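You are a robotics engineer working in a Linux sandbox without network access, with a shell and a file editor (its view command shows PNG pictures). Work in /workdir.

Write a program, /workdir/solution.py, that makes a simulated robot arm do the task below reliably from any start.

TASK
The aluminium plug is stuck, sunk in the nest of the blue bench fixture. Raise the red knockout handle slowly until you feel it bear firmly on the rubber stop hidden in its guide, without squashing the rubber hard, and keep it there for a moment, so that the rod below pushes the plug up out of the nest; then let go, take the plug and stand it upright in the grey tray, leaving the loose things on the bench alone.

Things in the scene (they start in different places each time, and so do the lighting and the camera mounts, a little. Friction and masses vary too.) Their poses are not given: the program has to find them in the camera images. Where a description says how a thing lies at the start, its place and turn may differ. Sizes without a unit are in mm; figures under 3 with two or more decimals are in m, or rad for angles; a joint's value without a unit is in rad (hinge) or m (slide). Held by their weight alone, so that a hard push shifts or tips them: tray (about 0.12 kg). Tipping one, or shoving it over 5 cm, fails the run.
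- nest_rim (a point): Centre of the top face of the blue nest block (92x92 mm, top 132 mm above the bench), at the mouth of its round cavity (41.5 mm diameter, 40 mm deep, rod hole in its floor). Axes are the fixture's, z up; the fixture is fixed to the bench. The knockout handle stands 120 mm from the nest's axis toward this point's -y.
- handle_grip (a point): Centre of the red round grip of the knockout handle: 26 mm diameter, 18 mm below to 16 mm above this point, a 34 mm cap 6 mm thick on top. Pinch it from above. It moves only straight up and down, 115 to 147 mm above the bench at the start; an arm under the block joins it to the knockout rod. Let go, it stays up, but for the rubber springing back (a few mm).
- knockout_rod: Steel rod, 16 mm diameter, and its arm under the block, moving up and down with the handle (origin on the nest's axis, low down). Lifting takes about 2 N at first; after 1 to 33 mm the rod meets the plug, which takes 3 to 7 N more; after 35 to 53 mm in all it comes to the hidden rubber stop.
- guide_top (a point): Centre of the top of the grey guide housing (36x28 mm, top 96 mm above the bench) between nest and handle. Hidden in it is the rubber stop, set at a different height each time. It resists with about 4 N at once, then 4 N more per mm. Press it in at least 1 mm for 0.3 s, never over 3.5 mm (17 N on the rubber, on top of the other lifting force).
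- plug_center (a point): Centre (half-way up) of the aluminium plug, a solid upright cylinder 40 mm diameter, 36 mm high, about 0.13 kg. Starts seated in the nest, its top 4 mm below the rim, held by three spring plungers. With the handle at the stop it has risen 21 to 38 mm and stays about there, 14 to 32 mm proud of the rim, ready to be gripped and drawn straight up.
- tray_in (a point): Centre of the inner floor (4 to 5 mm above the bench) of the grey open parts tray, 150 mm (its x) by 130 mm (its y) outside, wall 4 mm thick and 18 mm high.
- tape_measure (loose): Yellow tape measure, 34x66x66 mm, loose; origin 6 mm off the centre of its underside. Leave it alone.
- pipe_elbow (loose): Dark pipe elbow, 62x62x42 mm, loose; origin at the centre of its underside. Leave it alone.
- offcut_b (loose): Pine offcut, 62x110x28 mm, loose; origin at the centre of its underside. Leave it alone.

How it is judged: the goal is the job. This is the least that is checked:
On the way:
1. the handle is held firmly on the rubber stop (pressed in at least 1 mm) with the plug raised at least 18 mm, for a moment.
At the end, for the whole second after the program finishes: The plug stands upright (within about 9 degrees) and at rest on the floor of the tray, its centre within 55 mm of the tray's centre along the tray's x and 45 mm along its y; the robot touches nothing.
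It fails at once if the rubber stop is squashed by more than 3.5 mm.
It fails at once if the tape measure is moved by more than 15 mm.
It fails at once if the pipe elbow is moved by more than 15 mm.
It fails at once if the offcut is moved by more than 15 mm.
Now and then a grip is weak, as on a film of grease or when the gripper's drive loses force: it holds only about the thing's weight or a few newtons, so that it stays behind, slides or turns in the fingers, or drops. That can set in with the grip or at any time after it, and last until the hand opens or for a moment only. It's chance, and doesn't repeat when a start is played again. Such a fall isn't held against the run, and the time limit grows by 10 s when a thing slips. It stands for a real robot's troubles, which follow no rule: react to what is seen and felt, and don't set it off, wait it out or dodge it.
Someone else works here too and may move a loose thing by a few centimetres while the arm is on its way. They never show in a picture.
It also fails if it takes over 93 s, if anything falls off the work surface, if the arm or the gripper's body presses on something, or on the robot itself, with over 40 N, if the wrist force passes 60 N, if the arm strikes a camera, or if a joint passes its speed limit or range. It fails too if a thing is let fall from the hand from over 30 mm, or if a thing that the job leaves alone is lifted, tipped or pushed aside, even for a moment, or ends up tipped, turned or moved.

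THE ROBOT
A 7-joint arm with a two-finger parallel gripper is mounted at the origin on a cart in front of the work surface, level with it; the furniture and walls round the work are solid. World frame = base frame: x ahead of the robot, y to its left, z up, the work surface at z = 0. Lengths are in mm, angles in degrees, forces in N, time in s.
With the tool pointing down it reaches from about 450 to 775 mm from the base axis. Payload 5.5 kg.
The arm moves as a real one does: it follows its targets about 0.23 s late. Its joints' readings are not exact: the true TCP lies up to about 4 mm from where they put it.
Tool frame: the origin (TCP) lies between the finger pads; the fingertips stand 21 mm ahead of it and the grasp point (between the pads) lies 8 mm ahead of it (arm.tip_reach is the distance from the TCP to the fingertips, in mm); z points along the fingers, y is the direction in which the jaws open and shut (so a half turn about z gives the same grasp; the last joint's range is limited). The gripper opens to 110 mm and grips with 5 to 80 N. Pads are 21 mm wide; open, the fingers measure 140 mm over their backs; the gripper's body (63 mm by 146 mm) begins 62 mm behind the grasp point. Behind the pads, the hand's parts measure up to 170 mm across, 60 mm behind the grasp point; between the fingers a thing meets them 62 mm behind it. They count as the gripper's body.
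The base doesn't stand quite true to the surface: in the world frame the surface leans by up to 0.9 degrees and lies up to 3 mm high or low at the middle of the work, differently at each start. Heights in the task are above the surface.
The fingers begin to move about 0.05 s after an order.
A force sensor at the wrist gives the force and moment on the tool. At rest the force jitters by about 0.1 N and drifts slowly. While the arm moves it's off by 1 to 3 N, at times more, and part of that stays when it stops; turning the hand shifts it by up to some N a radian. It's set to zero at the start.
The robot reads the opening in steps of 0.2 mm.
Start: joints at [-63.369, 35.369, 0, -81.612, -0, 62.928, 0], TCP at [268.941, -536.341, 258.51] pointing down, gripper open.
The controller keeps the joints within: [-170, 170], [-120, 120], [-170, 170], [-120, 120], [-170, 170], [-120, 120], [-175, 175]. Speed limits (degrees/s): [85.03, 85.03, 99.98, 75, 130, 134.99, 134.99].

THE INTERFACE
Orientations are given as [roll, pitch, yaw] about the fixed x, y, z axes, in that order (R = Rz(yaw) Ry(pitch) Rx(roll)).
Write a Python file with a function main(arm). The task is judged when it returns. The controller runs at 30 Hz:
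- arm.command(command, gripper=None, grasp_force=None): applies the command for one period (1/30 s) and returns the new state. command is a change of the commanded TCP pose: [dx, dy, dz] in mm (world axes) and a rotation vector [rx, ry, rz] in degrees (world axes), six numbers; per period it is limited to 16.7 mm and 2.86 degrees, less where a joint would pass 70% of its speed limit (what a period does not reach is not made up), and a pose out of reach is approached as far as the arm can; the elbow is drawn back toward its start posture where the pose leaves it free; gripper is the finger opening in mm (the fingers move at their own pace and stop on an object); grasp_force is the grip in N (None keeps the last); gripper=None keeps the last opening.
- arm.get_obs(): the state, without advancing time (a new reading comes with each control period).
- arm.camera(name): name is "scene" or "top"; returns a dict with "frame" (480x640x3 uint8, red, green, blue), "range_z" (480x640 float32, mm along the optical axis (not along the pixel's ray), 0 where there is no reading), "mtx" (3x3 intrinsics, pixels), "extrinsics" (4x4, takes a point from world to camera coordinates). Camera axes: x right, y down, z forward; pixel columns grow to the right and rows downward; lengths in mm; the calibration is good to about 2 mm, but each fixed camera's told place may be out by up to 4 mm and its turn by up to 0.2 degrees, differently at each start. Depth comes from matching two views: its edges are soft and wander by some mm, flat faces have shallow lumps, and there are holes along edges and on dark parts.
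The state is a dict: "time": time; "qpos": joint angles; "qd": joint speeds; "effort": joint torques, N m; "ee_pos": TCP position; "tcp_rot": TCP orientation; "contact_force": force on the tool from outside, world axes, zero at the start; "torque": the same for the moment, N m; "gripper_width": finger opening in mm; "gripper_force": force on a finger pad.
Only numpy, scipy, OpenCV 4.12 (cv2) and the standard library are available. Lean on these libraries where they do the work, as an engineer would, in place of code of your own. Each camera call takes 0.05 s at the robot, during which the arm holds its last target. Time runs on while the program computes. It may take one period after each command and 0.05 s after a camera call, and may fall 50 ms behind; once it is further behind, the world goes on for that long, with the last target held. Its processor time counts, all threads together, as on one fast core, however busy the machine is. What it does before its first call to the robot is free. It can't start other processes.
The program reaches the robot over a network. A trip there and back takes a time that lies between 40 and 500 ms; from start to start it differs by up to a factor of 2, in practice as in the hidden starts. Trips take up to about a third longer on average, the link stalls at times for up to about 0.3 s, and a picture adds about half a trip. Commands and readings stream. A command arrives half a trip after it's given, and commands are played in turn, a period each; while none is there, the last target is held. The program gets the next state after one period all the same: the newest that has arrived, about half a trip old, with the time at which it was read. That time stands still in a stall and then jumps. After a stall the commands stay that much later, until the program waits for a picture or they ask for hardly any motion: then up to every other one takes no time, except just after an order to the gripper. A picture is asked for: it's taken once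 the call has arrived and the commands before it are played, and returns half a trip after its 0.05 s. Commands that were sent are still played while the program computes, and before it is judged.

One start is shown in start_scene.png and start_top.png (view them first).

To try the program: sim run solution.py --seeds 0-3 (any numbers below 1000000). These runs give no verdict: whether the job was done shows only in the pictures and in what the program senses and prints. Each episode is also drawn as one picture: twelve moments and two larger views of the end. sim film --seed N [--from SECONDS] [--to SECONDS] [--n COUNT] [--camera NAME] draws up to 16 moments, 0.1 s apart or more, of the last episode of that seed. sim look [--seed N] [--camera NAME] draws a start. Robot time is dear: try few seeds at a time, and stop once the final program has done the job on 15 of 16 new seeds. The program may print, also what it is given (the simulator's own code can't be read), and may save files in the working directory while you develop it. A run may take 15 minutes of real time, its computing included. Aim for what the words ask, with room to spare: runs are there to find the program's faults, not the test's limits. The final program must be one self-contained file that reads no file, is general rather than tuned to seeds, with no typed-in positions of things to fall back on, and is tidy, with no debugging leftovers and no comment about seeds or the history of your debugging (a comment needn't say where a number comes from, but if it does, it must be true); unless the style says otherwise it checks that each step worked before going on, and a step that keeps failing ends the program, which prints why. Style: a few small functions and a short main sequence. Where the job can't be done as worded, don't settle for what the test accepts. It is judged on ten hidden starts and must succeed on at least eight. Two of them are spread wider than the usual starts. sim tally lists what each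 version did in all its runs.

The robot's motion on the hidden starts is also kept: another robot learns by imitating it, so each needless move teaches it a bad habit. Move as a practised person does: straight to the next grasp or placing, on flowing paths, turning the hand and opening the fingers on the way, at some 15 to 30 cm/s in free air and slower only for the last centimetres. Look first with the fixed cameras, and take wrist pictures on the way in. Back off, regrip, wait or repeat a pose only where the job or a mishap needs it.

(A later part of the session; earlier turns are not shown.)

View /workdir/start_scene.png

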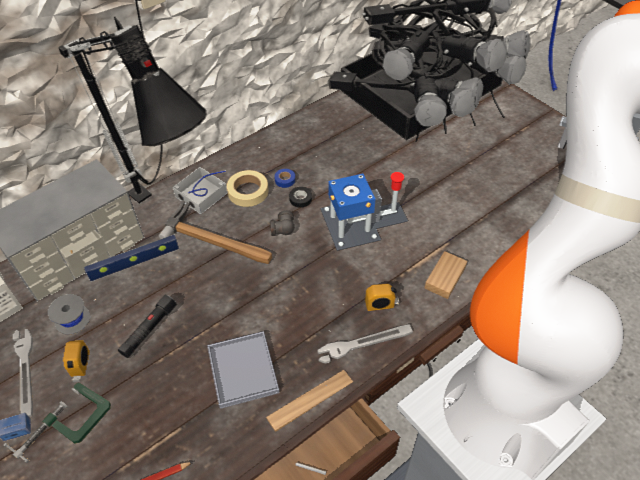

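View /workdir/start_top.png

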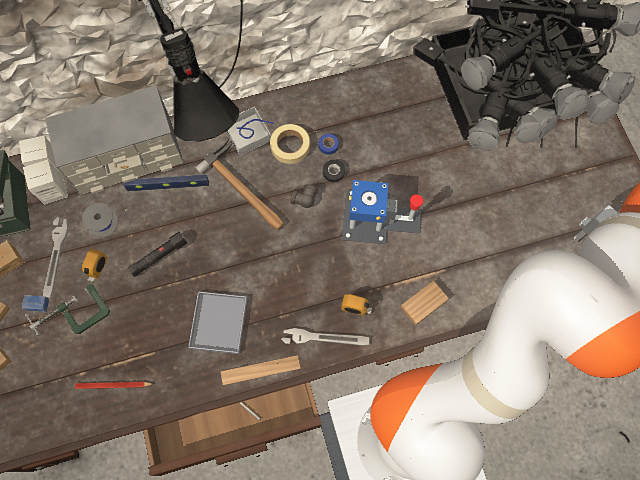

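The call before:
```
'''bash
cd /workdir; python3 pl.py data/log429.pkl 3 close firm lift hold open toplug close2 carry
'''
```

```text
close 3.18 [ 428.2 -270.4  123.2] [ 0.0 -0.0  0.1] F [-0.3  0.1  0.1] T [-0.4 -2.3  0.5] w 56.0 g 0.0
close 3.28 [ 428.2 -270.4  123.2] [ 0.0 -0.0  0.1] F [-0.3  0.1  0.1] T [ 0.3 -2.8  0.6] w 52.9 g 0.0
close 3.38 [ 428.2 -270.4  123.2] [ 0.1 -0.1  0.1] F [ 3.7  0.9 -0.4] T [ 17.0 -66.6   0.2] w 28.0 g 10.0
close 3.48 [ 428.3 -270.4  123.2] [ 0.1 -0.0  0.1] F [ 2.9  0.7 -0.3] T [ 11.7 -52.9   0.5] w 28.0 g 10.0
close 3.58 [ 428.4 -270.4  123.2] [ 0.0 -0.0  0.0] F [ 2.6  0.6 -0.5] T [ 12.4 -50.0   1.8] w 28.0 g 10.0
close 3.68 [ 428.5 -270.4  123.2] [-0.0 -0.0  0.0] F [ 2.5  0.6 -0.3] T [ 10.0 -44.9   0.1] w 28.0 g 10.0
close 3.78 [ 428.5 -270.4  123.2] [-0.1 -0.0  0.0] F [ 2.0  0.5 -0.2] T [  8.1 -38.4   1.3] w 28.0 g 10.0
close 3.88 [ 428.6 -270.3  123.2] [-0.0 -0.0  0.0] F [1.9 0.5 0.0] T [  6.5 -31.7   1.8] w 28.0 g 10.0
close 3.98 [ 428.6 -270.3  123.2] [ 0.0 -0.0  0.1] F [1.4 0.5 0.1] T [  5.7 -27.3   2.0] w 28.0 g 10.0
close 4.08 [ 428.6 -270.3  123.2] [ 0.0 -0.0  0.0] F [1.1 0.2 0.3] T [  3.2 -22.7   2.5] w 28.0 g 10.0
close 4.18 [ 428.6 -270.3  123.2] [0.1 0.0 0.0] F [1.0 0.2 0.2] T [  2.2 -19.8   2.3] w 28.0 g 10.0
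close 4.28 [ 428.6 -270.3  123.2] [ 0.1 -0.0  0.0] F [ 0.8  0.3 -0.0] T [  2.1 -18.6   1.7] w 28.0 g 10.0
close 4.38 [ 428.6 -270.3  123.2] [ 0.1 -0.0  0.0] F [0.9 0.2 0.2] T [  2.0 -17.9   3.2] w 28.0 g 10.0
close 4.48 [ 428.6 -270.3  123.2] [ 0.1 -0.0  0.0] F [0.8 0.2 0.2] T [  2.4 -17.6   2.7] w 28.0 g 10.0
close 4.58 [ 428.6 -270.3  123.2] [ 0.1 -0.0  0.0] F [0.8 0.3 0.3] T [  1.5 -16.4   2.4] w 28.0 g 10.0
firm 4.68 [ 428.6 -270.3  123.2] [ 0.1 -0.0  0.0] F [0.9 0.4 0.1] T [  0.6 -18.3   3.1] w 28.0 g 10.0
firm 4.78 [ 428.6 -270.3  123.2] [ 0.1 -0.0  0.0] F [0.9 0.3 0.1] T [  0.2 -15.0   4.8] w 27.1 g 50.0
firm 4.88 [ 428.6 -270.3  123.2] [ 0.1 -0.0  0.0] F [0.8 0.2 0.0] T [  0.5 -17.3   4.3] w 27.1 g 50.0
firm 4.98 [ 428.6 -270.3  123.2] [ 0.1 -0.0  0.0] F [ 0.6 -0.0  0.3] T [  1.4 -15.8   3.9] w 27.1 g 50.0
firm 5.08 [ 428.6 -270.3  123.2] [0.1 0.0 0.0] F [0.7 0.4 0.3] T [  1.7 -14.9   5.5] w 27.1 g 50.0
lift 5.18 [ 428.6 -270.3  123.7] [ 0.1 -0.0 -0.5] F [0.7 0.3 0.4] T [  1.6 -14.7   5.2] w 27.1 g 50.0
lift 5.28 [ 428.7 -270.3  125.2] [ 0.1 -0.0 -1.9] F [ 0.8  0.3 -0.1] T [  2.2 -17.7   3.9] w 27.1 g 50.0
lift 5.38 [ 428.7 -270.3  126.7] [-0.0  0.1 -3.2] F [ 0.9  0.8 -2.2] T [ 14.2 -21.2   4.2] w 27.1 g 50.0
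lift 5.48 [ 428.7 -270.4  128.2] [-0.0  0.1 -3.8] F [ 0.9  1.0 -2.2] T [ 15.0 -20.1   4.0] w 27.1 g 50.0
lift 5.58 [ 428.7 -270.4  129.7] [-0.0  0.1 -4.1] F [ 1.0  1.0 -2.1] T [ 15.0 -18.7   3.7] w 27.1 g 50.0
lift 5.68 [ 428.7 -270.4  131.2] [-0.0  0.1 -4.2] F [ 0.9  0.9 -2.4] T [ 14.6 -17.8   3.9] w 27.1 g 50.0
lift 5.78 [ 428.8 -270.4  132.7] [-0.0  0.1 -4.3] F [ 1.0  1.0 -2.3] T [ 16.3 -16.2   3.7] w 27.1 g 50.0
lift 5.88 [ 428.8 -270.4  134.2] [-0.0  0.1 -4.3] F [ 0.7  1.0 -2.3] T [ 17.2 -16.9   3.7] w 27.1 g 50.0
lift 5.98 [ 428.8 -270.4  135.7] [-0.1  0.1 -4.3] F [ 0.3  0.8 -2.3] T [ 17.1 -16.5   5.0] w 27.1 g 50.0
lift 6.08 [ 428.8 -270.4  137.2] [-0.0  0.1 -4.3] F [ 1.1  0.9 -2.0] T [ 17.4 -15.9   3.8] w 27.1 g 50.0
lift 6.18 [ 428.9 -270.4  138.7] [-0.0  0.1 -4.3] F [ 0.7  1.1 -2.2] T [ 18.5 -16.0   4.1] w 27.1 g 50.0
lift 6.28 [ 428.9 -270.4  140.2] [-0.0  0.1 -4.3] F [ 0.7  1.2 -2.5] T [ 19.9 -14.4   3.9] w 27.1 g 50.0
lift 6.38 [ 428.9 -270.4  141.7] [-0.0  0.1 -4.3] F [ 0.4  1.2 -2.5] T [ 19.6 -13.6   5.3] w 27.1 g 50.0
lift 6.48 [ 428.9 -270.4  143.2] [-0.0  0.1 -4.3] F [ 0.8  1.1 -2.5] T [ 19.7 -13.1   3.2] w 27.1 g 50.0
lift 6.58 [ 428.9 -270.4  144.7] [-0.0  0.1 -4.3] F [ 0.6  1.2 -2.1] T [ 20.9 -13.9   4.0] w 27.1 g 50.0
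lift 6.68 [ 429.0 -270.4  146.2] [-0.0  0.1 -4.3] F [ 0.4  1.1 -2.3] T [ 20.6 -12.6   2.9] w 27.1 g 50.0
lift 6.78 [ 429.0 -270.4  147.7] [-0.1  0.1 -4.3] F [ 0.4  1.3 -2.4] T [ 22.5 -12.6   2.6] w 27.1 g 50.0
lift 6.88 [ 429.0 -270.4  149.2] [-0.1  0.1 -4.3] F [ 0.7  1.5 -2.3] T [ 22.6 -11.7   3.2] w 27.1 g 50.0
lift 6.98 [ 429.0 -270.4  150.7] [-0.1  0.1 -4.3] F [ 0.6  1.3 -2.4] T [ 22.7 -10.3   4.1] w 27.1 g 50.0
lift 7.08 [ 429.0 -270.4  151.8] [-0.1  0.1 -3.9] F [ 0.6  1.3 -2.0] T [ 22.9 -10.3   2.3] w 27.1 g 50.0
lift 7.18 [ 429.1 -270.4  152.2] [-0.0  0.1 -2.8] F [ 0.1  1.4 -2.5] T [ 24.7 -10.2   4.0] w 27.1 g 50.0
lift 7.28 [ 429.1 -270.4  152.6] [-0.1  0.1 -2.0] F [ 0.6  2.2 -4.7] T [ 43.0 -11.8   2.7] w 27.1 g 50.0
lift 7.38 [ 429.1 -270.4  153.0] [-0.1  0.2 -1.6] F [ 0.4  2.1 -4.4] T [ 37.8 -14.3   1.4] w 27.1 g 50.0
lift 7.48 [ 429.1 -270.4  153.4] [-0.1  0.2 -1.4] F [ 0.4  2.2 -4.5] T [ 38.8 -13.8   2.0] w 27.1 g 50.0
lift 7.58 [ 429.1 -270.4  153.8] [-0.1  0.2 -1.3] F [ 0.3  2.1 -4.4] T [ 38.1 -14.0   2.4] w 27.1 g 50.0
lift 7.68 [ 429.1 -270.4  154.2] [-0.1  0.2 -1.3] F [ 0.5  1.9 -4.4] T [ 38.3 -13.5   2.2] w 27.1 g 50.0
lift 7.78 [ 429.1 -270.4  154.6] [-0.1  0.2 -1.3] F [ 0.5  2.0 -4.5] T [ 38.6 -13.5   3.1] w 27.1 g 50.0
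lift 7.88 [ 429.1 -270.4  155.0] [-0.1  0.2 -1.3] F [ 0.6  2.2 -4.5] T [ 39.3 -13.2   2.9] w 27.1 g 50.0
lift 7.98 [ 429.1 -270.4  155.4] [-0.1  0.2 -1.3] F [ 0.5  2.0 -4.3] T [ 38.6 -14.3   2.0] w 27.1 g 50.0
lift 8.08 [ 429.1 -270.4  155.8] [-0.1  0.2 -1.3] F [ 0.6  2.2 -4.3] T [ 40.5 -13.8   2.0] w 27.1 g 50.0
lift 8.18 [ 429.1 -270.4  156.2] [-0.1  0.2 -1.3] F [ 0.8  2.3 -4.5] T [ 39.5 -13.5   2.3] w 27.1 g 50.0
lift 8.28 [ 429.1 -270.4  156.6] [-0.1  0.2 -1.3] F [ 0.4  2.4 -4.5] T [ 39.6 -13.6   2.8] w 27.1 g 50.0
lift 8.38 [ 429.1 -270.4  157.0] [-0.1  0.2 -1.3] F [ 0.5  2.2 -4.3] T [ 39.5 -12.1   2.6] w 27.1 g 50.0
lift 8.48 [ 429.1 -270.4  157.4] [-0.1  0.2 -1.3] F [ 0.6  2.3 -4.6] T [ 41.6 -12.6   2.6] w 27.1 g 50.0
lift 8.58 [ 429.1 -270.4  157.8] [-0.1  0.2 -1.3] F [ 0.4  2.4 -4.5] T [ 39.7 -12.1   2.8] w 27.1 g 50.0
lift 8.68 [ 429.1 -270.4  158.2] [-0.1  0.2 -1.3] F [ 0.4  2.4 -4.6] T [ 40.4 -12.6   3.3] w 27.1 g 50.0
lift 8.78 [ 429.1 -270.4  158.6] [-0.1  0.2 -1.3] F [ 0.4  2.4 -4.6] T [ 40.2 -12.1   2.9] w 27.1 g 50.0
lift 8.88 [ 429.2 -270.4  159.0] [-0.1  0.2 -1.3] F [ 0.3  2.3 -4.5] T [ 41.4 -12.1   2.8] w 27.1 g 50.0
lift 8.98 [ 429.2 -270.4  159.4] [-0.1  0.2 -1.3] F [ 0.3  2.5 -4.6] T [ 40.6 -11.1   2.8] w 27.1 g 50.0
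lift 9.08 [ 429.2 -270.4  159.8] [-0.1  0.2 -1.3] F [ 0.4  2.3 -4.6] T [ 41.2 -10.8   2.7] w 27.1 g 50.0
lift 9.18 [ 429.2 -270.4  160.2] [-0.1  0.2 -1.3] F [ 0.5  2.3 -4.5] T [ 41.8 -12.1   2.7] w 27.1 g 50.0
lift 9.28 [ 429.2 -270.4  160.6] [-0.1  0.2 -1.3] F [ 0.5  2.5 -4.6] T [ 41.4 -11.0   3.7] w 27.1 g 50.0
lift 9.38 [ 429.2 -270.4  161.0] [-0.1  0.2 -1.3] F [ 0.1  2.3 -4.6] T [ 40.7 -10.8   3.6] w 27.1 g 50.0
lift 9.48 [ 429.2 -270.4  161.4] [-0.1  0.2 -1.3] F [ 0.4  2.6 -4.5] T [41.0 -9.7  3.1] w 27.1 g 50.0
lift 9.58 [ 429.2 -270.4  161.8] [-0.1  0.2 -1.3] F [ 0.3  2.5 -4.4] T [ 40.7 -11.3   2.3] w 27.1 g 50.0
lift 9.68 [ 429.2 -270.4  162.2] [-0.1  0.2 -1.3] F [ 0.4  2.5 -4.6] T [ 42.2 -10.1   2.8] w 27.1 g 50.0
lift 9.78 [ 429.2 -270.4  162.6] [-0.1  0.2 -1.3] F [ 0.5  2.4 -4.5] T [ 42.2 -10.2   3.0] w 27.1 g 50.0
lift 9.88 [ 429.2 -270.4  163.0] [-0.1  0.2 -1.3] F [ 0.3  2.4 -4.5] T [ 41.4 -10.7   3.3] w 27.1 g 50.0
lift 9.98 [ 429.2 -270.4  163.4] [-0.1  0.2 -1.3] F [ 0.3  2.6 -4.7] T [41.5 -9.7  2.9] w 27.1 g 50.0
lift 10.08 [ 429.2 -270.4  163.8] [-0.1  0.2 -1.3] F [ 0.6  2.4 -4.5] T [42.5 -9.9  2.8] w 27.1 g 50.0
lift 10.18 [ 429.2 -270.4  164.2] [-0.1  0.2 -1.3] F [ 0.4  2.6 -4.4] T [ 43.3 -10.5   3.4] w 27.1 g 50.0
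lift 10.28 [ 429.2 -270.4  164.6] [-0.1  0.2 -1.3] F [ 0.6  2.3 -4.7] T [ 41.6 -10.5   2.1] w 27.1 g 50.0
lift 10.38 [ 429.2 -270.4  165.0] [-0.1  0.2 -1.3] F [ 0.5  2.4 -4.6] T [42.7 -9.9  3.7] w 27.1 g 50.0
lift 10.48 [ 429.2 -270.4  165.4] [-0.1  0.2 -1.3] F [ 0.5  2.5 -4.5] T [43.3 -9.9  3.2] w 27.1 g 50.0
lift 10.58 [ 429.3 -270.4  165.8] [-0.1  0.3 -1.3] F [ 0.5  2.5 -4.6] T [43.8 -9.8  1.8] w 27.1 g 50.0
lift 10.68 [ 429.3 -270.4  166.2] [-0.1  0.2 -1.3] F [ 0.3  2.4 -4.6] T [42.9 -9.4  2.1] w 27.1 g 50.0
lift 10.78 [ 429.3 -270.4  166.6] [-0.1  0.2 -1.3] F [ 0.4  2.8 -4.8] T [42.3 -8.8  2.8] w 27.1 g 50.0
lift 10.88 [ 429.3 -270.4  167.0] [-0.1  0.2 -1.3] F [ 0.6  2.4 -4.6] T [42.0 -9.1  2.7] w 27.1 g 50.0
lift 10.98 [ 429.3 -270.4  167.4] [-0.1  0.2 -1.3] F [ 0.5  2.5 -4.6] T [42.9 -9.8  2.7] w 27.1 g 50.0
lift 11.08 [ 429.3 -270.4  167.8] [-0.1  0.2 -1.3] F [ 0.2  2.6 -4.3] T [44.1 -8.6  2.3] w 27.1 g 50.0
lift 11.18 [ 429.3 -270.4  168.2] [-0.1  0.2 -1.3] F [ 0.4  2.6 -4.7] T [42.7 -9.2  3.1] w 27.1 g 50.0
lift 11.28 [ 429.3 -270.4  168.6] [-0.1  0.2 -1.3] F [ 0.5  2.5 -4.6] T [43.4 -8.3  2.5] w 27.1 g 50.0
lift 11.38 [ 429.3 -270.4  169.0] [-0.1  0.2 -1.3] F [ 0.5  2.5 -4.6] T [42.5 -8.3  2.5] w 27.1 g 50.0
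lift 11.48 [ 429.3 -270.4  169.4] [-0.1  0.2 -1.3] F [ 0.4  2.4 -4.6] T [43.4 -8.6  2.4] w 27.1 g 50.0
lift 11.58 [ 429.3 -270.4  169.8] [-0.1  0.2 -1.3] F [ 0.5  2.5 -4.6] T [44.5 -7.7  2.2] w 27.1 g 50.0
lift 11.68 [ 429.3 -270.4  170.2] [-0.1  0.2 -1.3] F [ 0.3  2.3 -4.8] T [43.6 -7.1  2.8] w 27.1 g 50.0
lift 11.78 [ 429.3 -270.4  170.6] [-0.1  0.2 -1.3] F [ 0.4  2.5 -5.0] T [43.7 -7.6  2.4] w 27.1 g 50.0
lift 11.88 [ 429.3 -270.4  171.0] [-0.1  0.2 -1.3] F [ 0.2  2.6 -4.7] T [43.3 -7.6  2.4] w 27.1 g 50.0
lift 11.98 [ 429.3 -270.4  171.4] [-0.1  0.3 -1.3] F [ 0.4  2.3 -4.8] T [44.0 -7.0  2.3] w 27.1 g 50.0
lift 12.08 [ 429.3 -270.4  171.8] [-0.1  0.2 -1.3] F [ 0.4  2.3 -4.9] T [45.1 -7.9  2.4] w 27.1 g 50.0
lift 12.18 [ 429.3 -270.4  172.2] [-0.1  0.2 -1.3] F [ 0.2  2.5 -4.7] T [44.4 -6.8  1.7] w 27.1 g 50.0
lift 12.28 [ 429.4 -270.4  172.6] [-0.1  0.2 -1.3] F [ 0.3  2.5 -4.8] T [44.7 -7.5  3.4] w 27.1 g 50.0
lift 12.38 [ 429.4 -270.4  173.0] [-0.1  0.2 -1.3] F [ 0.3  2.4 -4.8] T [44.6 -7.3  2.5] w 27.1 g 50.0
lift 12.48 [ 429.4 -270.4  173.4] [-0.1  0.3 -1.3] F [-0.0  2.6 -4.4] T [44.7 -6.4  2.2] w 27.1 g 50.0
lift 12.58 [ 429.4 -270.4  173.8] [-0.1  0.2 -1.3] F [ 0.2  2.8 -4.7] T [46.0 -6.5  1.9] w 27.1 g 50.0
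lift 12.68 [ 429.4 -270.4  174.2] [-0.1  0.3 -1.3] F [ 0.1  2.7 -4.4] T [45.0 -6.7  2.9] w 27.1 g 50.0
lift 12.78 [ 429.4 -270.4  174.6] [-0.1  0.2 -1.3] F [-0.1  2.7 -4.4] T [45.9 -6.8  1.9] w 27.1 g 50.0
lift 12.88 [ 429.4 -270.4  175.0] [-0.2  0.3 -1.3] F [ 0.3  3.8 -7.7] T [66.2 -9.5  1.5] w 27.1 g 50.0
lift 12.98 [ 429.4 -270.4  175.4] [-0.2  0.4 -1.4] F [ 0.4  4.0 -8.8] T [ 71.3 -12.2   0.3] w 27.1 g 50.0
lift 13.08 [ 429.4 -270.4  175.8] [-0.3  0.4 -1.5] F [ 0.2  4.6 -9.9] T [ 77.1 -14.5   0.6] w 27.1 g 50.0
lift 13.18 [ 429.4 -270.4  176.2] [-0.2  0.5 -1.5] F [  0.3   5.0 -11.0] T [ 85.6 -15.6  -0.7] w 27.1 g 50.0
lift 13.28 [ 429.4 -270.4  176.6] [-0.3  0.5 -1.5] F [  0.5   5.5 -12.2] T [ 91.2 -16.3   0.0] w 27.1 g 50.0
hold 13.38 [ 429.4 -270.4  176.9] [-0.3  0.5 -1.4] F [  0.4   5.9 -13.3] T [ 98.4 -19.5  -2.2] w 27.1 g 50.0
hold 13.48 [ 429.4 -270.4  176.9] [-0.3  0.6 -1.0] F [  0.4   5.9 -14.5] T [105.7 -19.7  -1.3] w 27.1 g 50.0
hold 13.58 [ 429.4 -270.4  176.9] [-0.4  0.6 -0.8] F [  0.3   6.5 -16.2] T [113.8 -20.9  -2.7] w 27.1 g 50.0
hold 13.68 [ 429.4 -270.4  176.9] [-0.4  0.7 -0.7] F [  0.8   6.7 -17.9] T [116.2 -24.9  -2.1] w 27.1 g 50.0
hold 13.78 [ 429.4 -270.4  176.9] [-0.4  0.7 -0.6] F [  0.7   6.8 -18.4] T [117.4 -26.6  -3.0] w 27.1 g 50.0
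hold 13.88 [ 429.4 -270.4  176.9] [-0.4  0.7 -0.6] F [  0.8   6.8 -18.7] T [118.5 -27.1  -3.7] w 27.1 g 50.0
hold 13.98 [ 429.4 -270.4  176.9] [-0.4  0.7 -0.6] F [  0.8   6.9 -18.7] T [118.8 -28.1  -3.3] w 27.1 g 50.0
hold 14.08 [ 429.4 -270.4  176.9] [-0.4  0.7 -0.6] F [  0.8   7.0 -18.8] T [118.4 -28.0  -2.3] w 27.1 g 50.0
hold 14.18 [ 429.4 -270.4  176.9] [-0.4  0.7 -0.6] F [  1.0   6.7 -18.7] T [118.1 -28.0  -3.3] w 27.1 g 50.0
hold 14.28 [ 429.4 -270.4  176.9] [-0.4  0.7 -0.6] F [  0.8   7.0 -18.8] T [118.6 -27.6  -3.2] w 27.1 g 50.0
hold 14.38 [ 429.4 -270.4  176.9] [-0.4  0.7 -0.6] F [  0.7   6.8 -18.9] T [117.6 -27.7  -2.4] w 27.1 g 50.0
hold 14.48 [ 429.4 -270.4  176.9] [-0.4  0.7 -0.6] F [  0.7   7.0 -19.0] T [118.9 -27.9  -2.4] w 27.1 g 50.0
open 14.86 [ 429.4 -270.4  176.9] [-0.4  0.7 -0.6] F [  0.9   6.8 -18.9] T [118.4 -27.1  -2.8] w 27.1 g 50.0
open 14.96 [ 429.4 -270.4  176.9] [-0.4  0.6 -0.6] F [ 0.4 -0.6  0.1] T [-2.3 -7.9 -0.2] w 30.4 g 0.0
open 15.06 [ 429.4 -270.4  176.9] [-0.0 -0.0 -0.0] F [ 0.1 -0.2 -0.2] T [-1.1 -2.9  0.1] w 58.2 g 0.0
open 15.16 [ 429.4 -270.4  176.9] [-0.0 -0.0 -0.0] F [-0.1 -0.1 -0.0] T [-0.8 -3.2  0.6] w 65.1 g 0.0
open 15.26 [ 429.4 -270.4  176.9] [-0.0 -0.0  0.0] F [-0.1 -0.2 -0.2] T [-0.4 -2.7  0.1] w 66.0 g 0.0
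toplug 15.36 [ 429.4 -270.4  176.9] [ 0.0 -0.0  0.0] F [-0.2 -0.2 -0.1] T [-0.8 -2.2  0.5] w 66.0 g 0.0
toplug 15.46 [ 429.4 -270.4  177.5] [ 0.0 -0.0 -0.6] F [-0.1 -0.3 -0.1] T [-0.7 -2.6  0.4] w 66.0 g 0.0
toplug 15.56 [ 429.4 -270.4  182.0] [-0.0 -0.0 -5.1] F [-0.2 -0.3 -0.1] T [-0.3 -3.2 -0.3] w 66.0 g 0.0
toplug 15.66 [ 429.4 -270.4  192.5] [ -0.0  -0.0 -15.0] F [-0.3 -0.1 -0.8] T [-1.1 -2.5  0.6] w 66.0 g 0.0
toplug 15.76 [ 429.4 -270.4  206.9] [ -0.1   0.0 -26.6] F [-0.3  0.3 -1.6] T [-0.0 -3.8  0.4] w 66.0 g 0.0
toplug 15.86 [ 429.4 -270.3  221.8] [  0.0  -0.2 -34.6] F [-0.7 -0.2 -1.1] T [-0.6 -3.1  0.0] w 66.0 g 0.0
toplug 15.96 [ 428.9 -267.6  234.8] [  0.6  -2.9 -36.9] F [-0.3 -0.3 -0.1] T [-1.0 -3.0  0.2] w 66.0 g 0.0
toplug 16.06 [ 427.2 -258.1  242.5] [  2.4 -12.3 -31.8] F [-0.4 -1.4 -1.0] T [-2.1 -3.0  0.5] w 66.0 g 0.0
toplug 16.16 [ 424.2 -241.4  244.8] [  5.1 -27.2 -21.2] F [-0.3 -0.5  0.7] T [-7.4 -3.2  0.3] w 66.0 g 0.0
toplug 16.26 [ 420.7 -221.9  244.9] [  7.5 -40.6 -11.3] F [ 0.3 -1.2  1.0] T [-9.6 -5.0  0.5] w 66.0 g 0.0
toplug 16.36 [ 417.1 -202.2  244.9] [  9.1 -48.7  -5.1] F [-0.3 -1.0  0.7] T [-7.0 -3.3  0.9] w 66.0 g 0.0
toplug 16.46 [ 413.6 -182.7  244.8] [ 10.0 -52.4  -2.0] F [-0.2 -0.6 -0.1] T [-2.3 -4.6 -0.5] w 66.0 g 0.0
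toplug 16.56 [ 410.5 -165.6  242.8] [ 10.0 -51.5   1.3] F [-0.2 -0.6 -0.9] T [-1.9 -2.7 -0.6] w 66.0 g 0.0
toplug 16.66 [ 408.7 -155.4  235.6] [  8.5 -42.9   8.9] F [-0.6 -0.5  0.4] T [ 1.4 -2.5 -1.0] w 66.0 g 0.0
toplug 16.76 [ 408.2 -152.4  222.9] [  5.8 -28.3  20.5] F [-0.5  1.0  1.2] T [ 7.0 -0.9  0.6] w 66.0 g 0.0
toplug 16.86 [ 408.2 -152.2  208.0] [  3.2 -15.0  30.7] F [-0.0  1.1  0.4] T [ 8.4 -2.3 -0.5] w 66.0 g 0.0
toplug 16.96 [ 408.3 -152.2  193.7] [ 1.6 -7.0 36.3] F [-0.0  0.6  1.8] T [ 6.6 -1.5  0.7] w 66.0 g 0.0
toplug 17.06 [ 408.4 -152.2  182.3] [ 0.8 -3.1 35.7] F [-0.6  0.2  0.1] T [ 2.5 -0.6  0.7] w 66.0 g 0.0
toplug 17.16 [ 408.3 -152.2  174.8] [ 0.5 -1.4 30.1] F [0.2 0.8 0.0] T [ 1.4 -3.5  0.0] w 66.0 g 0.0
toplug 17.26 [ 408.2 -152.2  169.6] [ 0.4 -0.6 23.3] F [-0.6 -0.7 -1.0] T [ 1.2 -3.5  0.1] w 66.0 g 0.0
toplug 17.36 [ 408.2 -152.2  164.6] [ 0.3 -0.3 18.5] F [-0.0 -0.7 -1.2] T [ 0.4 -2.7 -0.3] w 66.0 g 0.0
toplug 17.46 [ 408.1 -152.2  159.9] [ 0.3 -0.1 15.7] F [-0.0 -0.2  0.2] T [ 0.9 -1.7 -0.0] w 66.0 g 0.0
toplug 17.56 [ 408.1 -152.2  156.7] [ 0.2 -0.1 12.8] F [-0.2  0.3 -0.4] T [ 0.0 -1.5  0.5] w 66.0 g 0.0
toplug 17.66 [ 408.0 -152.2  155.5] [ 0.2 -0.0  8.9] F [-0.6 -0.1 -0.4] T [ 0.5 -3.5  0.0] w 66.0 g 0.0
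toplug 17.76 [ 408.0 -152.2  155.3] [ 0.1 -0.0  4.9] F [-0.2  0.1 -0.2] T [ 0.6 -2.5 -0.2] w 66.0 g 0.0
toplug 17.86 [ 408.0 -152.2  155.3] [ 0.0 -0.0  2.4] F [0.3 0.1 0.1] T [ 0.6 -3.0  0.0] w 66.0 g 0.0
toplug 17.96 [ 408.0 -152.2  155.3] [0.0 0.0 1.1] F [-0.2  0.0 -0.4] T [ 0.4 -3.4  0.6] w 66.0 g 0.0
toplug 18.06 [ 408.0 -152.2  155.3] [ 0.0 -0.0  0.8] F [-9.4  3.1 30.5] T [75.1 71.7 16.5] w 66.0 g 15.1
toplug 18.16 [ 408.0 -152.2  155.3] [ 0.1 -0.0  0.7] F [-12.4   3.9  39.1] T [99.2 98.6 22.4] w 66.0 g 19.5
close2 18.26 [ 408.0 -152.2  155.3] [ 0.1 -0.0  0.7] F [-13.5   4.3  42.7] T [109.2 110.3  23.9] w 65.8 g 21.2
close2 18.36 [ 408.3 -152.1  155.3] [ 0.8 -0.2  0.6] F [10.9  1.8 11.7] T [  41.5 -255.5    4.6] w 54.5 g 5.8
close2 18.46 [ 409.2 -152.0  155.3] [-0.0 -0.4  0.6] F [ 8.0  1.8 16.4] T [  43.2 -215.6    4.2] w 39.7 g 13.6
close2 18.56 [ 410.1 -151.8  155.3] [-0.8 -0.5  0.6] F [ 3.7  1.0 20.8] T [  26.5 -139.0    3.0] w 39.7 g 17.8
close2 18.66 [ 410.8 -151.7  155.3] [-1.4 -0.6  0.6] F [-4.0 -0.6 29.4] T [-5.7 -1.5  0.9] w 39.7 g 26.4
close2 18.76 [ 411.0 -151.6  155.3] [-1.4 -0.6  0.6] F [-14.0  -3.0  40.2] T [-44.0 173.6   1.8] w 39.5 g 37.3
close2 18.86 [ 410.8 -151.7  155.3] [-1.0 -0.5  0.6] F [-22.6  -4.5  49.8] T [-72.7 326.6   3.5] w 39.5 g 46.9
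```

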